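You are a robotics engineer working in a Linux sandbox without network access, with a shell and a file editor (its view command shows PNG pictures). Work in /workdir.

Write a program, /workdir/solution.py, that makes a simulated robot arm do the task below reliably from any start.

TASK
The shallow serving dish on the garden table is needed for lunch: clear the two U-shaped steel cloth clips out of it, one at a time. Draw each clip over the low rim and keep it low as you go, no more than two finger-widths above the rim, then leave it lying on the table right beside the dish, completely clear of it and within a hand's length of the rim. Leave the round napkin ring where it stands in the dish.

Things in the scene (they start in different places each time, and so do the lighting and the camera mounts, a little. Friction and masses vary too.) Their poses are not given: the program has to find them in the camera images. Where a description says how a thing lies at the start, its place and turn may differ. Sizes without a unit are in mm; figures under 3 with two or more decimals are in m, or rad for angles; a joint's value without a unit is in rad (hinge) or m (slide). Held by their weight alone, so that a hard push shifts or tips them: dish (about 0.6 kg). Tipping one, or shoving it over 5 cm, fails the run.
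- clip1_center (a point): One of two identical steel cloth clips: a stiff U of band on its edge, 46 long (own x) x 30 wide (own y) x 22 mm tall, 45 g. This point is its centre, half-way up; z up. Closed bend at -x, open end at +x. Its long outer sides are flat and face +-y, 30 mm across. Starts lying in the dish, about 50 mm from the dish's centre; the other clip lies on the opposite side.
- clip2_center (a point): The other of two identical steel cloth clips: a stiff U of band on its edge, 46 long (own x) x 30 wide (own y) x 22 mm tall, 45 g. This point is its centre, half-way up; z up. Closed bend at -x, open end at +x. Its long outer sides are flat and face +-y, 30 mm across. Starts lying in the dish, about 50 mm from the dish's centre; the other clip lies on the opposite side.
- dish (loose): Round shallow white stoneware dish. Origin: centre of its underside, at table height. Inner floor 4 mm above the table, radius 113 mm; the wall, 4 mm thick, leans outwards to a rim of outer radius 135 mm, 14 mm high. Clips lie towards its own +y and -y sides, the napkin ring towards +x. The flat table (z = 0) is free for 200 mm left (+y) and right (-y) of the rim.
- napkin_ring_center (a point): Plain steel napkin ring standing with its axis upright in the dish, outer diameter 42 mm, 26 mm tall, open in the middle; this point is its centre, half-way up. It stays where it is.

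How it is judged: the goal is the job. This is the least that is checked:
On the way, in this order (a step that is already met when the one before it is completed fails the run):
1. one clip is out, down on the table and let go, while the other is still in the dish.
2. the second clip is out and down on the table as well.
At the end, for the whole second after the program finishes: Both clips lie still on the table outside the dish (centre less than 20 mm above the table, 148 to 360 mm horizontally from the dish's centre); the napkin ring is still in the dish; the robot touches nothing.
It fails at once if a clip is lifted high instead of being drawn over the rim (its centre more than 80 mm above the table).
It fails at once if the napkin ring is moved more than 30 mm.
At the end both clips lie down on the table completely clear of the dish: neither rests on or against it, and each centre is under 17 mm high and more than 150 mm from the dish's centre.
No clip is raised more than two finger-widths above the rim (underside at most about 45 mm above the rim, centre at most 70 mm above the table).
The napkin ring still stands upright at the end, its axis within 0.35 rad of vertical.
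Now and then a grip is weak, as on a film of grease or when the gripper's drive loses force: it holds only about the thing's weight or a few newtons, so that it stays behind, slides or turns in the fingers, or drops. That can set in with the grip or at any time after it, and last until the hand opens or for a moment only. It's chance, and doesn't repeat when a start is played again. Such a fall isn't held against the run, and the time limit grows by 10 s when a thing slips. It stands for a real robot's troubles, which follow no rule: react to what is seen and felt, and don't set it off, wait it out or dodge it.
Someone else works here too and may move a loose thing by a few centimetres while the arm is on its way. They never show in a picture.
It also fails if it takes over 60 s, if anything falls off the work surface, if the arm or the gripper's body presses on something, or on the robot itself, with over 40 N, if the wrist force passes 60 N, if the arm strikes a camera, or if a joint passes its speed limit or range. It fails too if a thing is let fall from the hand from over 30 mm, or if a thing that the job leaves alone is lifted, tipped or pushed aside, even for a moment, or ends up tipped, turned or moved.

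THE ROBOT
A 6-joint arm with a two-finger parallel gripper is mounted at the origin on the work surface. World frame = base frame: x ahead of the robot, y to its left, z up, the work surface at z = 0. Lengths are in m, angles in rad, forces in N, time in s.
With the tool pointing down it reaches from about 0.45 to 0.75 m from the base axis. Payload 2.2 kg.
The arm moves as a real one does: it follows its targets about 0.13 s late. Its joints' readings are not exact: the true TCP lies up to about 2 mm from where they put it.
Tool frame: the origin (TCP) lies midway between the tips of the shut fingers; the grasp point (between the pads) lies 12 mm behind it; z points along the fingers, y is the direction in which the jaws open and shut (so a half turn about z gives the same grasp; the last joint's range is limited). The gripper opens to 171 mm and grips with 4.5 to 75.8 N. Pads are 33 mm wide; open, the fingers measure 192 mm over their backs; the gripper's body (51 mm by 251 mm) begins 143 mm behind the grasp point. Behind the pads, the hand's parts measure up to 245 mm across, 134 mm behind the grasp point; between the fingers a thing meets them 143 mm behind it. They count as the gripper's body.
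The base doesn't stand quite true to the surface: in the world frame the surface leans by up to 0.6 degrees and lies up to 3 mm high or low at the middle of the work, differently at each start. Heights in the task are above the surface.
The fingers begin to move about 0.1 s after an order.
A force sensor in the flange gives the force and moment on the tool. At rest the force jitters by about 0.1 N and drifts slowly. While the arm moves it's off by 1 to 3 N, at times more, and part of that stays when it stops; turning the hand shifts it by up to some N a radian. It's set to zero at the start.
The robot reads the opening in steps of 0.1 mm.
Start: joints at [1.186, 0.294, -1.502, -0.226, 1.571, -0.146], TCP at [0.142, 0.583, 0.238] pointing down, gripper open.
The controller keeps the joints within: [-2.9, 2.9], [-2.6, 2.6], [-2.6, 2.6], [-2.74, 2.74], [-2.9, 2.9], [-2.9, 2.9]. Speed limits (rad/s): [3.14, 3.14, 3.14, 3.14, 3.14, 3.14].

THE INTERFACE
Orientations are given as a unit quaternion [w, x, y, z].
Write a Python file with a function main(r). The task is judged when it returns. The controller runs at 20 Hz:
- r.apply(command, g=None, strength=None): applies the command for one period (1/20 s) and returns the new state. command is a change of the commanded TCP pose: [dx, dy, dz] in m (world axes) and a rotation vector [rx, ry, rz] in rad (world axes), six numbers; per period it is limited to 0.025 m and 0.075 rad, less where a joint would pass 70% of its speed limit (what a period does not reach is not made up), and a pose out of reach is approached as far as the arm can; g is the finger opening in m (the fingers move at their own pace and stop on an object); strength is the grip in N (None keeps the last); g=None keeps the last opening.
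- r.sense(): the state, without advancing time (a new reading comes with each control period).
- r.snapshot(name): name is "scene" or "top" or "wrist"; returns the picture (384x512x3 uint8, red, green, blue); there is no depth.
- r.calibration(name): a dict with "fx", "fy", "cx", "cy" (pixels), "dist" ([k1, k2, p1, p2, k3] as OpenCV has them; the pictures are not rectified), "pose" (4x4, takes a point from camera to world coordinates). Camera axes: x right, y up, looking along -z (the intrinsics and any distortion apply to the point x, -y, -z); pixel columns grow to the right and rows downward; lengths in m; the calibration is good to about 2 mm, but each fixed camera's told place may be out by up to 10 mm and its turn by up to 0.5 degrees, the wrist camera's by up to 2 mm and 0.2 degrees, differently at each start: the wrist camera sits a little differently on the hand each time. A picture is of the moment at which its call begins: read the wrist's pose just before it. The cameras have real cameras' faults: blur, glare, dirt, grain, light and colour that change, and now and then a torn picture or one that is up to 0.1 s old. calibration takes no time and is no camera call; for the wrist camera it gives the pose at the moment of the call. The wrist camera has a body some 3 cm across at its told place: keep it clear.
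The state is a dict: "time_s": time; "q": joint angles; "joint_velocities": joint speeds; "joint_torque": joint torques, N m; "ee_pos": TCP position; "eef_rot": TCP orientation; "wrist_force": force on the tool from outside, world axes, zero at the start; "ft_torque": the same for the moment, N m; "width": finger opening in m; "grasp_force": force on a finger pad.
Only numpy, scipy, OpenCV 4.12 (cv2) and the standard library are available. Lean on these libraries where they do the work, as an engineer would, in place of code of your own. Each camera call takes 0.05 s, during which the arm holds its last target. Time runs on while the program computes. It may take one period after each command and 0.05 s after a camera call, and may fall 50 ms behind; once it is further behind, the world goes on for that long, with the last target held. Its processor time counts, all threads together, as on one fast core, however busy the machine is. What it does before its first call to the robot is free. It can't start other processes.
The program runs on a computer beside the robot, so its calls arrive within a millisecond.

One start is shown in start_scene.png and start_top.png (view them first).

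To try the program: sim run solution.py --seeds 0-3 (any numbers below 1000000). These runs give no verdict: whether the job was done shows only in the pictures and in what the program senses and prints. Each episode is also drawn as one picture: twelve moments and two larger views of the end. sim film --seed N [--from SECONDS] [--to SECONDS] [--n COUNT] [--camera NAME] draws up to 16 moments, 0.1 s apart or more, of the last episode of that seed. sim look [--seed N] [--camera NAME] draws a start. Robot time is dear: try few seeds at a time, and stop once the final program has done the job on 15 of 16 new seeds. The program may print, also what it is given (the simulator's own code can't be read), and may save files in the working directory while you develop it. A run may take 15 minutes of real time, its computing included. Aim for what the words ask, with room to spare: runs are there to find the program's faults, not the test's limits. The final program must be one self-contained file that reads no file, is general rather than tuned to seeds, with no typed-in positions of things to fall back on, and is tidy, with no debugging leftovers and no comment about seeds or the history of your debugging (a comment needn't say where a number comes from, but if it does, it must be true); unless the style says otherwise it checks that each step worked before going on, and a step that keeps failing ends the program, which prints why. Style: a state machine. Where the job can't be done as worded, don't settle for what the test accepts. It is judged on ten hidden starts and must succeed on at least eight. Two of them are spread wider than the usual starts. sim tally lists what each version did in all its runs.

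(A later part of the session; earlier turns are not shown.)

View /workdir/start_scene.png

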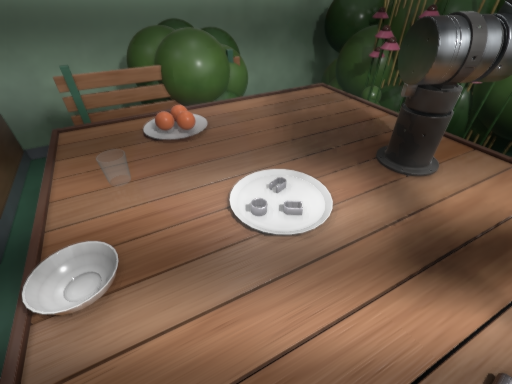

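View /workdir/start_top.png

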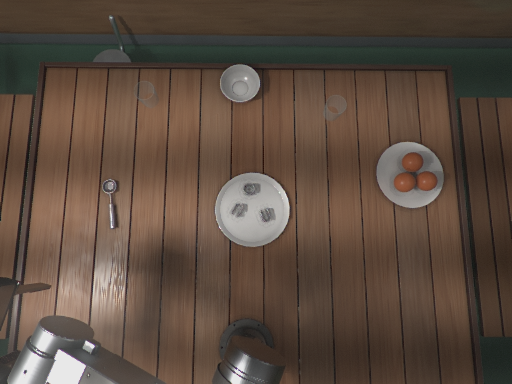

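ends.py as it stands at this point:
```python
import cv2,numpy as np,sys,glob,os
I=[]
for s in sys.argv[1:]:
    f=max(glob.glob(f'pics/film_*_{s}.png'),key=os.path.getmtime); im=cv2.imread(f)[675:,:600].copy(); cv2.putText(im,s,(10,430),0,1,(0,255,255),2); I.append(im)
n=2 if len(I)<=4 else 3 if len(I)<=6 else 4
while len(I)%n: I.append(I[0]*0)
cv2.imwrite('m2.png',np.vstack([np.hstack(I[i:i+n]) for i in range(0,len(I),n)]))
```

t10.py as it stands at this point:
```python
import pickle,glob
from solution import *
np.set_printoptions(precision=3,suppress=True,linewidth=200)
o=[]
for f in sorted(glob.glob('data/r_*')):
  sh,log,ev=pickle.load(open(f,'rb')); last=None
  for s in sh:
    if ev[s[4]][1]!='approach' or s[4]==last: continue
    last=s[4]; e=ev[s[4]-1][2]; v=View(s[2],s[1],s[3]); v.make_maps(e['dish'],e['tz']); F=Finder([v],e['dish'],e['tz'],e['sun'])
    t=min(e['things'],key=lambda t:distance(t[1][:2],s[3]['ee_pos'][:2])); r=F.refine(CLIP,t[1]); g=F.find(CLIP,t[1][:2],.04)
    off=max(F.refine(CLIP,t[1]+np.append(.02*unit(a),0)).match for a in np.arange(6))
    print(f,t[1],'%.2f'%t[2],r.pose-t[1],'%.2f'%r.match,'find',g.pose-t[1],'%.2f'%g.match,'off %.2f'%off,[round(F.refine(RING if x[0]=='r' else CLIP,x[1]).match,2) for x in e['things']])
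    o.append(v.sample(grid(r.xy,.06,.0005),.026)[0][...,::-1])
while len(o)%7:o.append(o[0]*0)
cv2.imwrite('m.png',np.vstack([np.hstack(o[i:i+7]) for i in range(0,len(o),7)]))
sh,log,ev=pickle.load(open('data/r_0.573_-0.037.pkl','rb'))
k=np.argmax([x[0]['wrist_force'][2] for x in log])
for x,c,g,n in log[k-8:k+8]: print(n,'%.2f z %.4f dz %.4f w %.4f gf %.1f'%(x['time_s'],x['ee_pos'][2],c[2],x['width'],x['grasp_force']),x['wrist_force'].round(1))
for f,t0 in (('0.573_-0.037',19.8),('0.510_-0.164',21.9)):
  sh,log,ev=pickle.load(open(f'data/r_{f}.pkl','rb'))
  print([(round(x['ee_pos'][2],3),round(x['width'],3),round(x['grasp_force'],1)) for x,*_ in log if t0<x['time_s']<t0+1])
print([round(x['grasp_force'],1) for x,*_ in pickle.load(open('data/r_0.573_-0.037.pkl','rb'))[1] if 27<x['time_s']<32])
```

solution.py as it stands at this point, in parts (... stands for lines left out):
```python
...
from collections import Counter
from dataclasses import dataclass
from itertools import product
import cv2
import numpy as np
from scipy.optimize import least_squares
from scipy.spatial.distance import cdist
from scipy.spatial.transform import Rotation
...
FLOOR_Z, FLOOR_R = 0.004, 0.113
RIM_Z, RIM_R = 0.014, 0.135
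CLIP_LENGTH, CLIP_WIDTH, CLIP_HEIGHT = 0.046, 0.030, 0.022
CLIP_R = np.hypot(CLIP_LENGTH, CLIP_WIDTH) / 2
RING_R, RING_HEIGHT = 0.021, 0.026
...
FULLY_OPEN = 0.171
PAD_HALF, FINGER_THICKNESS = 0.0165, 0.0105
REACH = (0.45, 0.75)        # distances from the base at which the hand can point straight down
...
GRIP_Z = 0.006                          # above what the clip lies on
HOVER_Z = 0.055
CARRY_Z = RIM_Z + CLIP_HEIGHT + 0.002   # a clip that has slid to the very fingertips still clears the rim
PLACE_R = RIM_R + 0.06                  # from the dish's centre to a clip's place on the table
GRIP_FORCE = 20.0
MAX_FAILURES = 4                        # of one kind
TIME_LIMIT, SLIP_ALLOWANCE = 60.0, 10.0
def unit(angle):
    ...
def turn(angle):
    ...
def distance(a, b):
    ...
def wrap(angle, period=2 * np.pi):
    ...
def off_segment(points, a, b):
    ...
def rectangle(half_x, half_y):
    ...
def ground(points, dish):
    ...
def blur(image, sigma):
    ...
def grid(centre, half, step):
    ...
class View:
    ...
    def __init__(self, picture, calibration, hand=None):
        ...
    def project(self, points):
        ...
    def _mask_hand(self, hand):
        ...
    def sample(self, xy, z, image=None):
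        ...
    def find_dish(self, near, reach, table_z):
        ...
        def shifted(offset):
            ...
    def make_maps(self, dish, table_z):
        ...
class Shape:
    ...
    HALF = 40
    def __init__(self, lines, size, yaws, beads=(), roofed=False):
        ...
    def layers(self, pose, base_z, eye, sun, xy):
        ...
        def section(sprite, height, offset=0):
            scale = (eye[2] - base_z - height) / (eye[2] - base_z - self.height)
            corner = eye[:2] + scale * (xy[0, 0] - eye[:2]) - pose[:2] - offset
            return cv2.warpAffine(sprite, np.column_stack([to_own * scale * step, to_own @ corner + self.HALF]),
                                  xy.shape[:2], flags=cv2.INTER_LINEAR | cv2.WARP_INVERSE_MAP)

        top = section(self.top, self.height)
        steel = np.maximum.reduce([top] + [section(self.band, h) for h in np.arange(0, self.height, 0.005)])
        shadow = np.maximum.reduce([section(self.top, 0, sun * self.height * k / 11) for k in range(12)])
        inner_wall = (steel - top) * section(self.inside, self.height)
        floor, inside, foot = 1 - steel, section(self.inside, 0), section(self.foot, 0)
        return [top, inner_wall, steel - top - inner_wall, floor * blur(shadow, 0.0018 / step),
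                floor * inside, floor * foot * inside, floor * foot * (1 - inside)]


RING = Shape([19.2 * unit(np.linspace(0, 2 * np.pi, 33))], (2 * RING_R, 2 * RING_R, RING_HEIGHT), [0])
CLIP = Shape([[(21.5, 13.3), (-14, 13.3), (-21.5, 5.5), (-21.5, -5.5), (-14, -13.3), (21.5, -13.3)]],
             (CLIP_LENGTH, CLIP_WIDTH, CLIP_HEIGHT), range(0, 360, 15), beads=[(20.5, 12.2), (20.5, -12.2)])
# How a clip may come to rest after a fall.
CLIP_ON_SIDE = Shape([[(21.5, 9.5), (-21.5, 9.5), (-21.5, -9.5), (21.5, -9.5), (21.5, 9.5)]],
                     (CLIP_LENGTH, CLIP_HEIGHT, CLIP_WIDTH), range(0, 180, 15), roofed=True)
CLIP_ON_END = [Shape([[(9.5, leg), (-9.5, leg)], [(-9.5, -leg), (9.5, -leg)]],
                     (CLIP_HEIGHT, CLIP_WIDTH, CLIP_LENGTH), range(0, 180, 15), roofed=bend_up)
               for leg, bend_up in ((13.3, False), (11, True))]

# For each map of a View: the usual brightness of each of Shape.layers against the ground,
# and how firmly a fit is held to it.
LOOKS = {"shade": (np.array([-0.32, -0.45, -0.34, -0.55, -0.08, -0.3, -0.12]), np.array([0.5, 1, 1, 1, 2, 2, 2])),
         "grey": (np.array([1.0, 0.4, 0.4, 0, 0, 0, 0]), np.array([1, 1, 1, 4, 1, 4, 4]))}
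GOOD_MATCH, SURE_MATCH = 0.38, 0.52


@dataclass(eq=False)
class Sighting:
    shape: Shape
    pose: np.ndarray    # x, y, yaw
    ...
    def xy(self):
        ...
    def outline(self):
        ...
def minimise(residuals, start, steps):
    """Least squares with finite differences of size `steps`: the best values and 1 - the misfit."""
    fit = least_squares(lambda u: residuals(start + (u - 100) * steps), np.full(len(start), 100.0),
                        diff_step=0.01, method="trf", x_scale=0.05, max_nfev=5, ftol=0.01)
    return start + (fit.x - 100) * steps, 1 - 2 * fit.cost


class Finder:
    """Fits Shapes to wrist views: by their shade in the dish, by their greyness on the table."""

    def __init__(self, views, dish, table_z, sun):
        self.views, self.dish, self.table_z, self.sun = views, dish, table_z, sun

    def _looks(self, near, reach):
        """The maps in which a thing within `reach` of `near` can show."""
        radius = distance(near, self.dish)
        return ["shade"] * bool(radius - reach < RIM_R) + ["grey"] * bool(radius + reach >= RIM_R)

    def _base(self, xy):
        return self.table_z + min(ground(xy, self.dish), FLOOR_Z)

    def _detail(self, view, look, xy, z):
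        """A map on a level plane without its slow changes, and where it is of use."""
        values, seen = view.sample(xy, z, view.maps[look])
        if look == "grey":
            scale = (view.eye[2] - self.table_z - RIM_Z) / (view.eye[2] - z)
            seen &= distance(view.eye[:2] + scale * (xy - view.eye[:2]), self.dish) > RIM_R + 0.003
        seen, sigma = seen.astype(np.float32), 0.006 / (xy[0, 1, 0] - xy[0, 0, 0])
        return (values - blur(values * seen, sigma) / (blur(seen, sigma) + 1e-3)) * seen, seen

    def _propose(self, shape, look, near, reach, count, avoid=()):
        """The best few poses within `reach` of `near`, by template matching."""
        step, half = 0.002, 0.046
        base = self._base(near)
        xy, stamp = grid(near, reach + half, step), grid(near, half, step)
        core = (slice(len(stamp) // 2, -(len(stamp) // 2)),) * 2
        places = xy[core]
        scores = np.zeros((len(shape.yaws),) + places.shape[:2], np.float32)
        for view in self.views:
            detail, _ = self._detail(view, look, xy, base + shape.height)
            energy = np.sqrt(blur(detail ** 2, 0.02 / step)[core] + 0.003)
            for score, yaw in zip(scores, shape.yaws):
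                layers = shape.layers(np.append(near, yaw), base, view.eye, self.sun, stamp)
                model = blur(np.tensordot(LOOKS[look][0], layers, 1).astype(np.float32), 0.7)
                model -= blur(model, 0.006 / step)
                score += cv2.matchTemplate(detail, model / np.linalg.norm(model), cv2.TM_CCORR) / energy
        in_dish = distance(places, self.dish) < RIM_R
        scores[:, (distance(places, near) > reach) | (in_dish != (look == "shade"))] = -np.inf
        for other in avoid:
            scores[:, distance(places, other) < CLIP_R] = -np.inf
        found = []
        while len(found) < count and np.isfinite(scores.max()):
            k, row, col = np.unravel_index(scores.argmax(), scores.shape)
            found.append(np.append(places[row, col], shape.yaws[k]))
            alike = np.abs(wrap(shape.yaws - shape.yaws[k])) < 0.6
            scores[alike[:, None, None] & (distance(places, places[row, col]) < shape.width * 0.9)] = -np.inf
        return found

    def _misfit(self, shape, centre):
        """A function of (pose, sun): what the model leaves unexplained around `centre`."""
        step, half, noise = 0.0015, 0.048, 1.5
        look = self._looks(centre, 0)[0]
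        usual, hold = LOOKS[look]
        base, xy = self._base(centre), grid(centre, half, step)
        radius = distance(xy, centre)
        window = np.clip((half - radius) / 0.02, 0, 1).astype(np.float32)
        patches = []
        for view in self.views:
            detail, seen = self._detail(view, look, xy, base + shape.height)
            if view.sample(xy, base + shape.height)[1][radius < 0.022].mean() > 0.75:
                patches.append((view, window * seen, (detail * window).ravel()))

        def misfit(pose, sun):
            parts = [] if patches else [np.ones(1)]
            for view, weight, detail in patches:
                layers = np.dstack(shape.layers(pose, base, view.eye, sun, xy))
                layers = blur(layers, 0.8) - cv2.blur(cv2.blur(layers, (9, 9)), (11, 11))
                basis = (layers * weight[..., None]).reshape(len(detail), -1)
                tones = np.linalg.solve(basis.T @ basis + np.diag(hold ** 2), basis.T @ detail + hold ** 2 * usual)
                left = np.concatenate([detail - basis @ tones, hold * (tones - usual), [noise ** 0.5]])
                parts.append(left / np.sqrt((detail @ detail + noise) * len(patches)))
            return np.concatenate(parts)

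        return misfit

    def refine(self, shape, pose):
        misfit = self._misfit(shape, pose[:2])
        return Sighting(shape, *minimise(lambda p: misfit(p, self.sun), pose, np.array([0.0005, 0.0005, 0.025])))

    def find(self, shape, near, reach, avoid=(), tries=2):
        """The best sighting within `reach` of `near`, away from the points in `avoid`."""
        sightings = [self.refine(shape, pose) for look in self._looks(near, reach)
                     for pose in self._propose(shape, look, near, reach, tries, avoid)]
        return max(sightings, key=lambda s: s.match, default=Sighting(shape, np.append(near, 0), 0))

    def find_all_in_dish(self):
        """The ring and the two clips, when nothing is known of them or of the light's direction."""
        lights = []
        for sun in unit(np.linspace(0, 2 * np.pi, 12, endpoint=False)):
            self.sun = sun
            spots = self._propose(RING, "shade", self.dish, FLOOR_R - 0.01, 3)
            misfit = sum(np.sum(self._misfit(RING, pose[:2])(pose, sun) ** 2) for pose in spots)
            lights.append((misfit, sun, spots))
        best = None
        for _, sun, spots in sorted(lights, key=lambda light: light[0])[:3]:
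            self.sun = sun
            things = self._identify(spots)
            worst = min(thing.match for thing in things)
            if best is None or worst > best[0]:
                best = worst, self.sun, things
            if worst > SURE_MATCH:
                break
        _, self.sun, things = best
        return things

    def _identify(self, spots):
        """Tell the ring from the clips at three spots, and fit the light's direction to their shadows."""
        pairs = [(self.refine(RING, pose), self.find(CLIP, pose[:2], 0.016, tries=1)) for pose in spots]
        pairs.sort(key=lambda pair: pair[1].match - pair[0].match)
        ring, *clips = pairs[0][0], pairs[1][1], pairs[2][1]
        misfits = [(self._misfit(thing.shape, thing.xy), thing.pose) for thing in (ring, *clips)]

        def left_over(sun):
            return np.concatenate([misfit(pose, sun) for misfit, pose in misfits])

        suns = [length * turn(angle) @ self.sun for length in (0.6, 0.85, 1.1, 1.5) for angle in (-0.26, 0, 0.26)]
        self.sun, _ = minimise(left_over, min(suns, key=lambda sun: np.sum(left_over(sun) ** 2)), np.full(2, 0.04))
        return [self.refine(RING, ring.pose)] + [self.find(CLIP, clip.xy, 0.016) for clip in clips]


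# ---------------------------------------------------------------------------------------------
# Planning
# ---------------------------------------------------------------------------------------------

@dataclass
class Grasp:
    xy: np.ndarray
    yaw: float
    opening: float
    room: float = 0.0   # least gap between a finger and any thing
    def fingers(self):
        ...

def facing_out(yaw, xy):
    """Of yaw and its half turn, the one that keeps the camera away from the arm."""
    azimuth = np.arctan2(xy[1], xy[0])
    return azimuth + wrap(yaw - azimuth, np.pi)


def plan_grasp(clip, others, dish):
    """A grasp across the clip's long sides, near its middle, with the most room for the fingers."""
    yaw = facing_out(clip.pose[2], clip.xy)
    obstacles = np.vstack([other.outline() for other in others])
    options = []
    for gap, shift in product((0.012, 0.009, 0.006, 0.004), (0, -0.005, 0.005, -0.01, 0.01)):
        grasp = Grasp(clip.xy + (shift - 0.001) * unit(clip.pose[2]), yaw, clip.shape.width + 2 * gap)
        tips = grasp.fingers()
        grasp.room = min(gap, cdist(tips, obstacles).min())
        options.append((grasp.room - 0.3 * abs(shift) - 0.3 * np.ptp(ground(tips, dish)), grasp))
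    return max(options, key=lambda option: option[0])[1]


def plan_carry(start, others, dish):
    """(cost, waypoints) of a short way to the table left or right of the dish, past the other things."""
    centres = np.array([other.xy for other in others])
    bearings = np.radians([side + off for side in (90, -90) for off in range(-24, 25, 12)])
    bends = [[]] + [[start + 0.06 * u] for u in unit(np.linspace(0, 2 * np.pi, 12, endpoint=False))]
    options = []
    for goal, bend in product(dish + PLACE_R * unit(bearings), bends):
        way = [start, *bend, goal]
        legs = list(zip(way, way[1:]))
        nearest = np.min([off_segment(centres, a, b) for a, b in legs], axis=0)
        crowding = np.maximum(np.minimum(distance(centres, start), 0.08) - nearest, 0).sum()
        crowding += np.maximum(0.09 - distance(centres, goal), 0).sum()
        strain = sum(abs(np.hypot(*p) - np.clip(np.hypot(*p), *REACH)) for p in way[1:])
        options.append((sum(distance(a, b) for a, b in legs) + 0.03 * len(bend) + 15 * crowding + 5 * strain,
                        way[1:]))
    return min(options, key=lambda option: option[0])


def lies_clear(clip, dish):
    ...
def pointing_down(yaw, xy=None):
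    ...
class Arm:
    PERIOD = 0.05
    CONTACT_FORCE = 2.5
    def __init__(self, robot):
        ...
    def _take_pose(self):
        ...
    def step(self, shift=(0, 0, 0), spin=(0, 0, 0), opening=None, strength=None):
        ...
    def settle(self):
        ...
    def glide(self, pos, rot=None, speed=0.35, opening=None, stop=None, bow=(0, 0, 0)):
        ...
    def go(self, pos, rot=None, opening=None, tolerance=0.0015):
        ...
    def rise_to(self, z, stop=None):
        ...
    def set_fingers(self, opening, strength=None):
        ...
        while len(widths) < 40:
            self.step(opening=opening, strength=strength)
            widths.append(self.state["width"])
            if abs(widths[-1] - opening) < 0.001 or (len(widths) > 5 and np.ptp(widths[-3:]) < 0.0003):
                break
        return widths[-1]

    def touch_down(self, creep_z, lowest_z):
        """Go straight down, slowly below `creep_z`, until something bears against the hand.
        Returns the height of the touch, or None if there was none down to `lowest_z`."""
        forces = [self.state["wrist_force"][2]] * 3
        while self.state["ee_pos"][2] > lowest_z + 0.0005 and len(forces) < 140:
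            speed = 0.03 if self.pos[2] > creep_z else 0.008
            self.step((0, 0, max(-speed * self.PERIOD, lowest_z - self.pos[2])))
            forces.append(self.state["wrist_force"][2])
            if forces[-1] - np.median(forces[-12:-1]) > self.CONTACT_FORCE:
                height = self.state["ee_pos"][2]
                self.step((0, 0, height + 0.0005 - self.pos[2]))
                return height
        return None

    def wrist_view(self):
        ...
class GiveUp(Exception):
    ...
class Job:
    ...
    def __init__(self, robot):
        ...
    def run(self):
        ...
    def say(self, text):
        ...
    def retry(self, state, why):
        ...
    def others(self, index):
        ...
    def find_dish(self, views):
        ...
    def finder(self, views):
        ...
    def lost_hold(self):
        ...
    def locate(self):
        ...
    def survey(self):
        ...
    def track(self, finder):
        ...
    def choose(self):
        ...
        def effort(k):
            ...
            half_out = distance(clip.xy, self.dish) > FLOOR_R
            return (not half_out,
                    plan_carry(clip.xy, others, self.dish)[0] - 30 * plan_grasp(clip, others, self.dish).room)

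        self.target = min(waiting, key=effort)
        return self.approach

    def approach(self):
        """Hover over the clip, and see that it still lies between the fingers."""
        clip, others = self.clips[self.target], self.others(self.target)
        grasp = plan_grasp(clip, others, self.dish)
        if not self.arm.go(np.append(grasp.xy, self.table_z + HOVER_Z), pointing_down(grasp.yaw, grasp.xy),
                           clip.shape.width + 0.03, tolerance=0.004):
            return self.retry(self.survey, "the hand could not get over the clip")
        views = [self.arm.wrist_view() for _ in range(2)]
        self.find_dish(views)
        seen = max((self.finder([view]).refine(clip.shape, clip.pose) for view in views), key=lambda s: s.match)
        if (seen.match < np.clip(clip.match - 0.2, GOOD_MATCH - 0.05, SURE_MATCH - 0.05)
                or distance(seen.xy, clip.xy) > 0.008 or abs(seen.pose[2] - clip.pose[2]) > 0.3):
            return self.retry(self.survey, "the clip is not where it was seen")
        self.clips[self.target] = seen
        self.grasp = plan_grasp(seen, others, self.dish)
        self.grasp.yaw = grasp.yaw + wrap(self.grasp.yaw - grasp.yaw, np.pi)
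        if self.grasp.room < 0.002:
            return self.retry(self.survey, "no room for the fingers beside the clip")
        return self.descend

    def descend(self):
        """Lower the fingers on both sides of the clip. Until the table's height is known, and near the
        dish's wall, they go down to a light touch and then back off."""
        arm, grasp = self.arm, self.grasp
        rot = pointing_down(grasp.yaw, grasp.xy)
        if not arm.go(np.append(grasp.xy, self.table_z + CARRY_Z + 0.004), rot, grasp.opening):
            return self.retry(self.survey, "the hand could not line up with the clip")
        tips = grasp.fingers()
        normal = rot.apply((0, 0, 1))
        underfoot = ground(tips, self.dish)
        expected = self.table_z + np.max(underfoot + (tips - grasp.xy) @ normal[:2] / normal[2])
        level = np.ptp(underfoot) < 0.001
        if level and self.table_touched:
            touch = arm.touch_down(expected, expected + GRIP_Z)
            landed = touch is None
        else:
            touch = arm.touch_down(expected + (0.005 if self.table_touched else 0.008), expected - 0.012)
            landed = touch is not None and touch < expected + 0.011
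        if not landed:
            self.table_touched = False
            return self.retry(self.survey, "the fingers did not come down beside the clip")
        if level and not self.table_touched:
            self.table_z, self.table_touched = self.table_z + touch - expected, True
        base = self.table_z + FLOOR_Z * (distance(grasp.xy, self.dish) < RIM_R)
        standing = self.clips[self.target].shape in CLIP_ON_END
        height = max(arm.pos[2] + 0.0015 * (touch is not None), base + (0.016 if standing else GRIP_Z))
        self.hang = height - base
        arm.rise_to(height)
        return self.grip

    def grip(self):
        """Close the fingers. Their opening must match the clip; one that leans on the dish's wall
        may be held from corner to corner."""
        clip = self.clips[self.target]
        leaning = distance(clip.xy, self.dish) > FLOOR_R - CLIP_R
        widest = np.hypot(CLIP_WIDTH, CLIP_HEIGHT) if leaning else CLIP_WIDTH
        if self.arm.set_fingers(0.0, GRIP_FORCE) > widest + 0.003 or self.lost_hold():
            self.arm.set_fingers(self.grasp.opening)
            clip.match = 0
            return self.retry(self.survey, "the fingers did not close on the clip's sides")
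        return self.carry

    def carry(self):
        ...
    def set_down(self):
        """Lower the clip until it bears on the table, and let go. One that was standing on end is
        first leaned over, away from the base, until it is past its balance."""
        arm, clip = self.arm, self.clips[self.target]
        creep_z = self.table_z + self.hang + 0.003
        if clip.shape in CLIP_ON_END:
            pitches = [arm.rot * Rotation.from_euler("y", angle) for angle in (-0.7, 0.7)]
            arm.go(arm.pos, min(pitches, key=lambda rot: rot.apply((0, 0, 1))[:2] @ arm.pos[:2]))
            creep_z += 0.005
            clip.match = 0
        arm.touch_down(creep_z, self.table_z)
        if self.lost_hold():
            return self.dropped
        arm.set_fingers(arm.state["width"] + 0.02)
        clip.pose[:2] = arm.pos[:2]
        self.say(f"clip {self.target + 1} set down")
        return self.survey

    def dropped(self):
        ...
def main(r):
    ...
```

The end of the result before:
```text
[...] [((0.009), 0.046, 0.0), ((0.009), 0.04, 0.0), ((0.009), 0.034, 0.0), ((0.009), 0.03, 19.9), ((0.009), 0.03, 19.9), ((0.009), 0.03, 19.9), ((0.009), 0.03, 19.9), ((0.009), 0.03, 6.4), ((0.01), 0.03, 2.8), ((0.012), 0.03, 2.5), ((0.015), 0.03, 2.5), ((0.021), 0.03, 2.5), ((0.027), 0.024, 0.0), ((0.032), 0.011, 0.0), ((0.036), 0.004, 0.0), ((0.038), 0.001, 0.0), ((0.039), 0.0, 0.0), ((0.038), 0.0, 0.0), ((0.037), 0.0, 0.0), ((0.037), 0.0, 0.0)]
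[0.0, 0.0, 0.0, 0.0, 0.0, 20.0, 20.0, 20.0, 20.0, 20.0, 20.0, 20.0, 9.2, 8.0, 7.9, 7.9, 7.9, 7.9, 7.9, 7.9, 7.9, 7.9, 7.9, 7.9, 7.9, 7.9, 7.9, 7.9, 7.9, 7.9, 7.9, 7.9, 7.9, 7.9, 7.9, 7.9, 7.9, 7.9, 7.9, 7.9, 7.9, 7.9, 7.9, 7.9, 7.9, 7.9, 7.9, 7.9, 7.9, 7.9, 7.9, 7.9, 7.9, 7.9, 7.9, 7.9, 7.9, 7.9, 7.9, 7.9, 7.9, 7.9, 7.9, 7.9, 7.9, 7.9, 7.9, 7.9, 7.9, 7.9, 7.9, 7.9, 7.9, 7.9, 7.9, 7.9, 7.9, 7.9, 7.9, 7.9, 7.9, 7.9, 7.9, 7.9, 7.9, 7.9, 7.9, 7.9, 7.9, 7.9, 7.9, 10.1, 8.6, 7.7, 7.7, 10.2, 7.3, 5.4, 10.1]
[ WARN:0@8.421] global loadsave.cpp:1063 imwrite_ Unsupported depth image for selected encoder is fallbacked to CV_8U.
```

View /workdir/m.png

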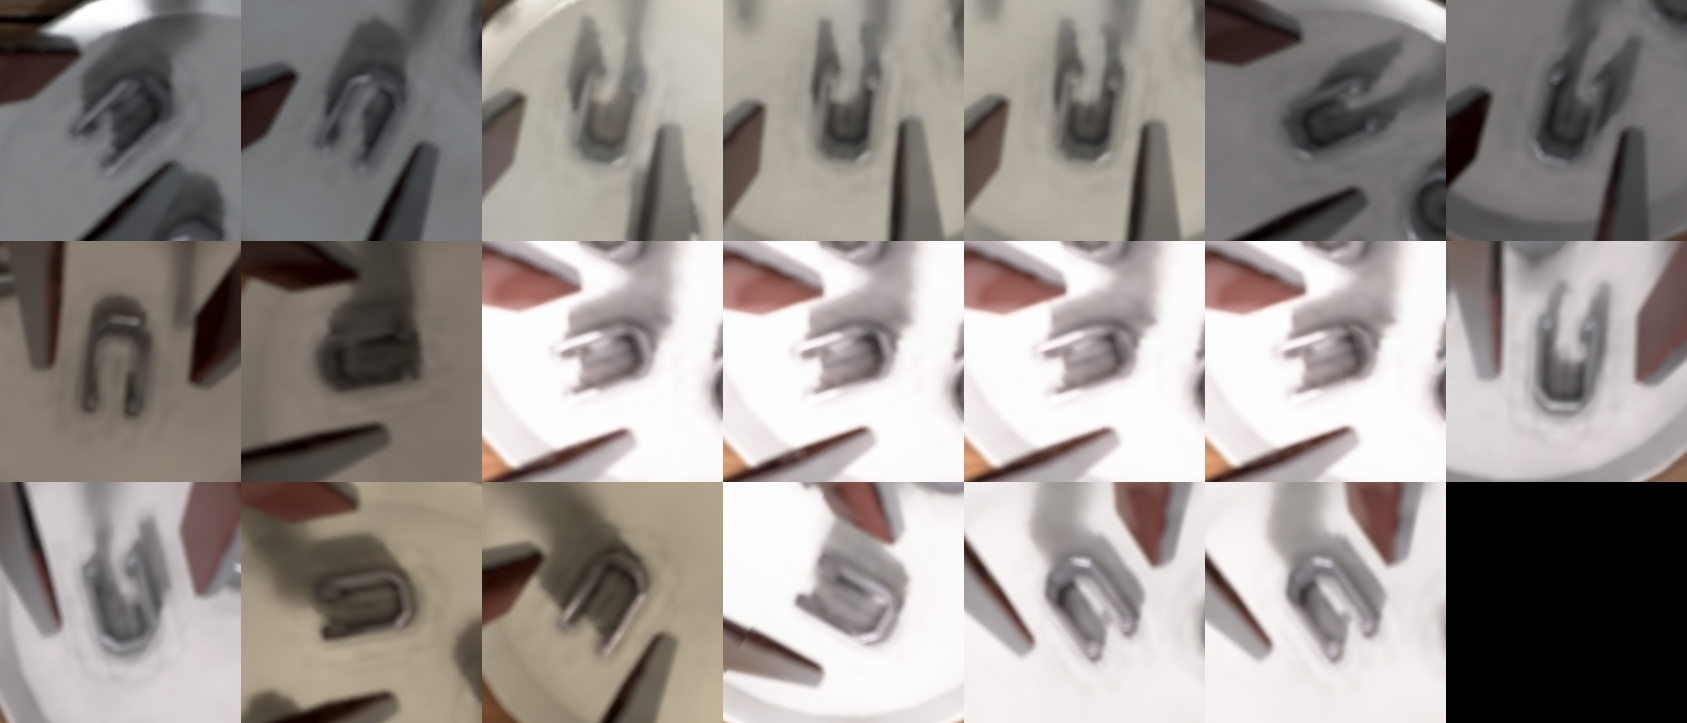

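```bash
cd /workdir; python3 - <<'E'
s=open('solution.py').read()
def rep(a,b):
    global s
    assert s.count(a)==1,a
    s=s.replace(a,b)
def between(a,b,new):
    global s
    i=s.index(a); j=s.index(b,i); s=s[:i]+new+s[j:]
rep("GOOD_MATCH, SURE_MATCH = 0.38, 0.52","FAINT_MATCH, GOOD_MATCH, SURE_MATCH = 0.25, 0.35, 0.52")
between("    def approach(self):","    def descend",'''    def approach(self):
        """Hover over the clip, and see that it still lies between the fingers."""
        arm, clip = self.arm, self.clips[self.target]
        grasp = plan_grasp(clip, self.others(self.target), self.dish)
        if not arm.go(np.append(grasp.xy, self.table_z + HOVER_Z), pointing_down(grasp.yaw, grasp.xy),
                      grasp.span + 0.03, tolerance=0.004):
            return self.retry(self.survey, "the hand could not get over the clip")
        views = [arm.wrist_view() for _ in range(2)]
        finder = self.finder(self.find_dish(views)[-1:] or views)

        others = self.others(self.target)
        seen = finder.find(clip.shape, clip.xy, 0.04, [other.xy for other in others])
        if (seen.match < FAINT_MATCH or distance(seen.xy, clip.xy) > 0.01
                or abs(wrap(seen.pose[2] - clip.pose[2], np.pi)) > 0.3):
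            return self.retry(self.survey, "the clip is not where it was seen")
        if seen.match > GOOD_MATCH:
            clip.pose = seen.pose
        for other, third in (others, others[::-1]):
            if distance(other.xy, clip.xy) < 0.13:
                seen = finder.find(other.shape, other.xy, 0.05, [clip.xy, third.xy], tries=1)
                if seen.match > SURE_MATCH:
                    other.pose = seen.pose

        self.grasp = plan_grasp(clip, others, self.dish)
        self.grasp.yaw = grasp.yaw + wrap(self.grasp.yaw - grasp.yaw, np.pi)
        if self.grasp.room < 0.002:
            return self.retry(self.survey, "no room for the fingers beside the clip")
        return self.descend

''')
between("def plan_grasp(","def plan_carry",'''def plan_grasp(clip, others, dish):
    """The grasp near the clip's middle with the most room for the fingers: across its long sides,
    or from end to end if something is in the way."""
    obstacles = np.vstack([other.outline() for other in others])
    ways = [(clip.pose[2], clip.shape.width, 0), (clip.pose[2] + np.pi / 2, clip.shape.length, 0.008)]
    options = []
    for (yaw, span, dislike), gap, shift in product(ways, (0.012, 0.009, 0.006, 0.004),
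                                                    (0, -0.005, 0.005, -0.01, 0.01)):
        grasp = Grasp(clip.xy + shift * unit(yaw), facing_out(yaw, clip.xy), span, span + 2 * gap)
        tips = grasp.fingers()
        grasp.room = min(gap, cdist(tips, obstacles).min())
        options.append((grasp.room - dislike - 0.3 * abs(shift) - 0.3 * np.ptp(ground(tips, dish)), grasp))
    return max(options, key=lambda option: option[0])[1]


''')
rep("    opening: float\n","    span: float         # the clip's size between the fingers\n    opening: float\n")
rep("widest = np.hypot(CLIP_WIDTH, CLIP_HEIGHT) if leaning else CLIP_WIDTH","span = max(self.grasp.span, CLIP_WIDTH)\n        widest = np.hypot(span, CLIP_HEIGHT) if leaning else span")
rep("def touch_down(self, creep_z, lowest_z):","def touch_down(self, creep_z, lowest_z, stop=None):")
rep('''none down to `lowest_z`."""''','''none down to `lowest_z` or `stop()`."""''')
rep('''                self.step((0, 0, height + 0.0005 - self.pos[2]))
                return height
''','''                self.step((0, 0, height + 0.001 - self.pos[2]))
                return height
            if stop and stop():
                break
''')
rep("arm.touch_down(creep_z, self.table_z)","arm.touch_down(creep_z, self.table_z + 0.0025, self.lost_hold)")
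rep('''        """Lower the clip until it bears on the table, and let go. One that was standing on end is
        first leaned over, away from the base, until it is past its balance."""''','''        """Lower the clip until it bears on the table or the fingertips nearly do, and let go.
        One that was standing on end is first leaned over until it is past its balance."""''')
rep("0.0015 * (touch is not None)","0.001 * (touch is not None)")
open('solution.py','w').write(s)
E
python3 - <<'E'
import pickle
from solution import *
o=[]
for f in ('0.493_-0.075','0.545_0.047','0.573_-0.037','0.510_-0.164'):
    sh,log,ev=pickle.load(open(f'/workdir/data/r_{f}.pkl','rb'))
    o.append(np.vstack([View(s[2],s[1]).sample(grid(ev[k][2]['dish'],.15,.001),.02)[0][...,::-1] for s,k in ((sh[0],0),(sh[1],1))]))
cv2.imwrite('m.png',np.hstack(o).astype('u1'))
E
cat solution.py tail.py > dev.py; sim run dev.py --seeds 24,30-34; python3 ends.py 24 30 31 32 33 34
```

View /workdir/m.png

View /workdir/m2.png

```text
seed 24: ran (28.77 s, 1.12 s of it while the program computed)
  peaks (forces smoothed over 0.04 s; joint_speed as a share of its limit): {'wrist_N': 6.55, 'joint_speed': 0.43}
  printed:
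       0.1 survey [ 0.553 -0.065] r[ 0.59  -0.     0.057] 0.75 c[ 0.521 -0.091  5.016] 0.60 c[ 0.518 -0.016  2.816] 0.70
       4.8 approach [ 0.519 -0.017  2.811] 0.70 0.054 0.0116
       8.7 grip w 0.0300 tz 0.0017 hang 0.0060
     12.9 s  clip 2 set down
       12.9 survey [ 0.553 -0.065] r[ 0.591 -0.    -0.007] 0.67 c[ 0.522 -0.091  5.006] 0.58 c[0.479 0.114 2.83 ] 0.74
       15.6 approach [ 0.523 -0.095  5.037] 0.58 0.054 0.0120
       19.2 grip w 0.0300 tz 0.0017 hang 0.0060
     23.9 s  clip 1 set down
       23.9 survey [ 0.553 -0.065] r[ 0.59  -0.001  0.125] 0.58 c[ 0.476 -0.244  5.076] 0.66 c[0.479 0.114 2.824] 0.67
     27.3 s  done: the clips lie 33 and 32 mm clear of the rim
    data/r_0.545_-0.056.pkl
seed 30: ran (28.76 s, 1.21 s of it while the program computed)
  peaks (forces smoothed over 0.04 s; joint_speed as a share of its limit): {'wrist_N': 6.57, 'joint_speed': 0.5}
  printed:
       0.1 survey [ 0.467 -0.057] r[ 0.52  -0.034  0.031] 0.75 c[ 0.451 -0.115  0.933] 0.71 c[ 0.441 -0.02   5.413] 0.72
       4.7 approach [ 0.451 -0.116  0.947] 0.71 0.054 0.0120
       9.0 grip w 0.0299 tz -0.0004 hang 0.0060
     13.2 s  clip 1 set down
       13.2 survey [ 0.466 -0.056] r[ 0.519 -0.034  0.001] 0.75 c[ 0.425 -0.246  0.957] 0.72 c[ 0.441 -0.021  5.396] 0.68
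       16.5 approach [ 0.444 -0.021  5.413] 0.68 0.054 0.0120
       19.8 grip w 0.0299 tz -0.0004 hang 0.0060
     24.4 s  clip 2 set down
       24.4 survey [ 0.467 -0.056] r[ 0.521 -0.034  0.17 ] 0.69 c[ 0.425 -0.246  0.949] 0.73 c[0.427 0.134 5.44 ] 0.68
     27.3 s  done: the clips lie 32 and 32 mm clear of the rim
    data/r_0.461_-0.061.pkl
seed 31: ran (27.79 s, 1.04 s of it while the program computed)
  peaks (forces smoothed over 0.04 s; joint_speed as a share of its limit): {'wrist_N': 5.1, 'joint_speed': 0.42}
  printed:
       0.1 survey [ 0.585 -0.073] r[ 0.654 -0.08  -0.053] 0.77 c[ 0.595 -0.135  4.121] 0.68 c[ 0.598 -0.006  5.974] 0.77
       4.9 approach [ 0.598 -0.007  5.95 ] 0.77 0.054 0.0120
       8.6 grip w 0.0300 tz 0.0028 hang 0.0060
     12.7 s  clip 2 set down
       12.7 survey [ 0.585 -0.073] r[ 0.654 -0.08   0.025] 0.63 c[ 0.596 -0.134  4.105] 0.57 c[0.625 0.116 5.972] 0.70
       15.5 approach [ 0.596 -0.134  4.108] 0.57 0.054 0.0120
       18.9 grip w 0.0300 tz 0.0028 hang 0.0060
     23.2 s  clip 1 set down
       23.2 survey [ 0.585 -0.073] r[ 0.654 -0.08   0.03 ] 0.73 c[ 0.626 -0.264  4.108] 0.62 c[0.624 0.116 5.986] 0.68
     26.4 s  done: the clips lie 34 and 42 mm clear of the rim
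    data/r_0.598_-0.071.pkl
seed 32: ran (28.75 s, 2.4 s of it while the program computed)
  peaks (forces smoothed over 0.04 s; joint_speed as a share of its limit): {'wrist_N': 8.02, 'joint_speed': 0.36}
  printed:
       0.1 survey [ 0.529 -0.089] r[ 0.606 -0.097 -0.053] 0.78 c[ 0.497 -0.14   3.732] 0.55 c[ 0.485 -0.059  3.704] 0.74
       6.1 approach [ 0.496 -0.14   3.713] 0.55 0.054 0.0120
       9.9 grip w 0.0300 tz 0.0021 hang 0.0060
     14.2 s  clip 1 set down
       14.2 survey [ 0.529 -0.089] r[ 0.606 -0.097  0.045] 0.77 c[ 0.451 -0.264  3.706] 0.71 c[ 0.486 -0.058  3.703] 0.78
       17.1 approach [ 0.486 -0.06   3.73 ] 0.78 0.054 0.0120
       20.2 grip w 0.0299 tz 0.0021 hang 0.0060
     24.7 s  clip 2 set down
       24.7 survey [ 0.529 -0.089] r[ 0.606 -0.096  0.031] 0.76 c[ 0.451 -0.263  3.703] 0.67 c[0.448 0.09  3.757] 0.64
     27.4 s  done: the clips lie 29 and 43 mm clear of the rim
    data/r_0.530_-0.076.pkl
seed 33: ran (28.25 s, 1.1 s of it while the program computed)
  peaks (forces smoothed over 0.04 s; joint_speed as a share of its limit): {'wrist_N': 9.26, 'joint_speed': 0.42}
  printed:
       0.1 survey [ 0.486 -0.031] r[ 0.552 -0.072  0.078] 0.75 c[ 0.473 -0.082  3.983] 0.58 c[0.497 0.003 2.701] 0.83
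       4.6 approach [ 0.473 -0.082  3.966] 0.58 0.054 0.0120
       8.9 grip w 0.0299 tz 0.0004 hang 0.0060
     13.1 s  clip 1 set down
       13.1 survey [ 0.487 -0.031] r[ 0.551 -0.071 -0.019] 0.70 c[ 0.446 -0.22   3.975] 0.78 c[0.497 0.002 2.687] 0.79
       16.3 approach [0.498 0.001 2.684] 0.79 0.054 0.0120
       19.5 grip w 0.0300 tz 0.0004 hang 0.0060
     24.1 s  clip 2 set down
       24.1 survey [ 0.487 -0.031] r[ 0.553 -0.071 -0.021] 0.59 c[ 0.446 -0.219  3.973] 0.78 c[0.528 0.16  2.689] 0.64
     26.8 s  done: the clips lie 30 and 41 mm clear of the rim
    data/r_0.486_-0.032.pkl
seed 34: ran (29.32 s, 1.18 s of it while the program computed)
  peaks (forces smoothed over 0.04 s; joint_speed as a share of its limit): {'wrist_N': 10.3, 'joint_speed': 0.45}
  printed:
       0.1 survey [0.462 0.114] r[ 0.509  0.133 -0.088] 0.74 c[0.415 0.159 5.75 ] 0.81 c[0.416 0.078 1.607] 0.82
       4.1 approach [0.417 0.16  5.812] 0.81 0.054 0.0120
       8.4 grip w 0.0302 tz -0.0014 hang 0.0060
     12.7 s  clip 1 set down
       12.7 survey [0.463 0.114] r[ 0.51   0.133 -0.012] 0.67 c[0.383 0.293 5.775] 0.67 c[0.418 0.078 1.609] 0.74
       15.4 approach [0.418 0.075 1.623] 0.74 0.054 0.0120
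       19.4 grip w 0.0300 tz -0.0014 hang 0.0060
     24.0 s  clip 2 set down
       24.0 survey [0.463 0.114] r[0.509 0.133 0.13 ] 0.66 c[0.382 0.293 5.776] 0.65 c[ 0.462 -0.079  1.648] 0.66
     27.9 s  done: the clips lie 33 and 35 mm clear of the rim
    data/r_0.463_0.105.pkl
seed 24 drawn, picture: /workdir/pics/film_36_24.png
seed 30 drawn, picture: /workdir/pics/film_36_30.png
seed 31 drawn, picture: /workdir/pics/film_36_31.png
seed 32 drawn, picture: /workdir/pics/film_36_32.png
seed 33 drawn, picture: /workdir/pics/film_36_33.png
seed 34 drawn, picture: /workdir/pics/film_36_34.png
6 run
```

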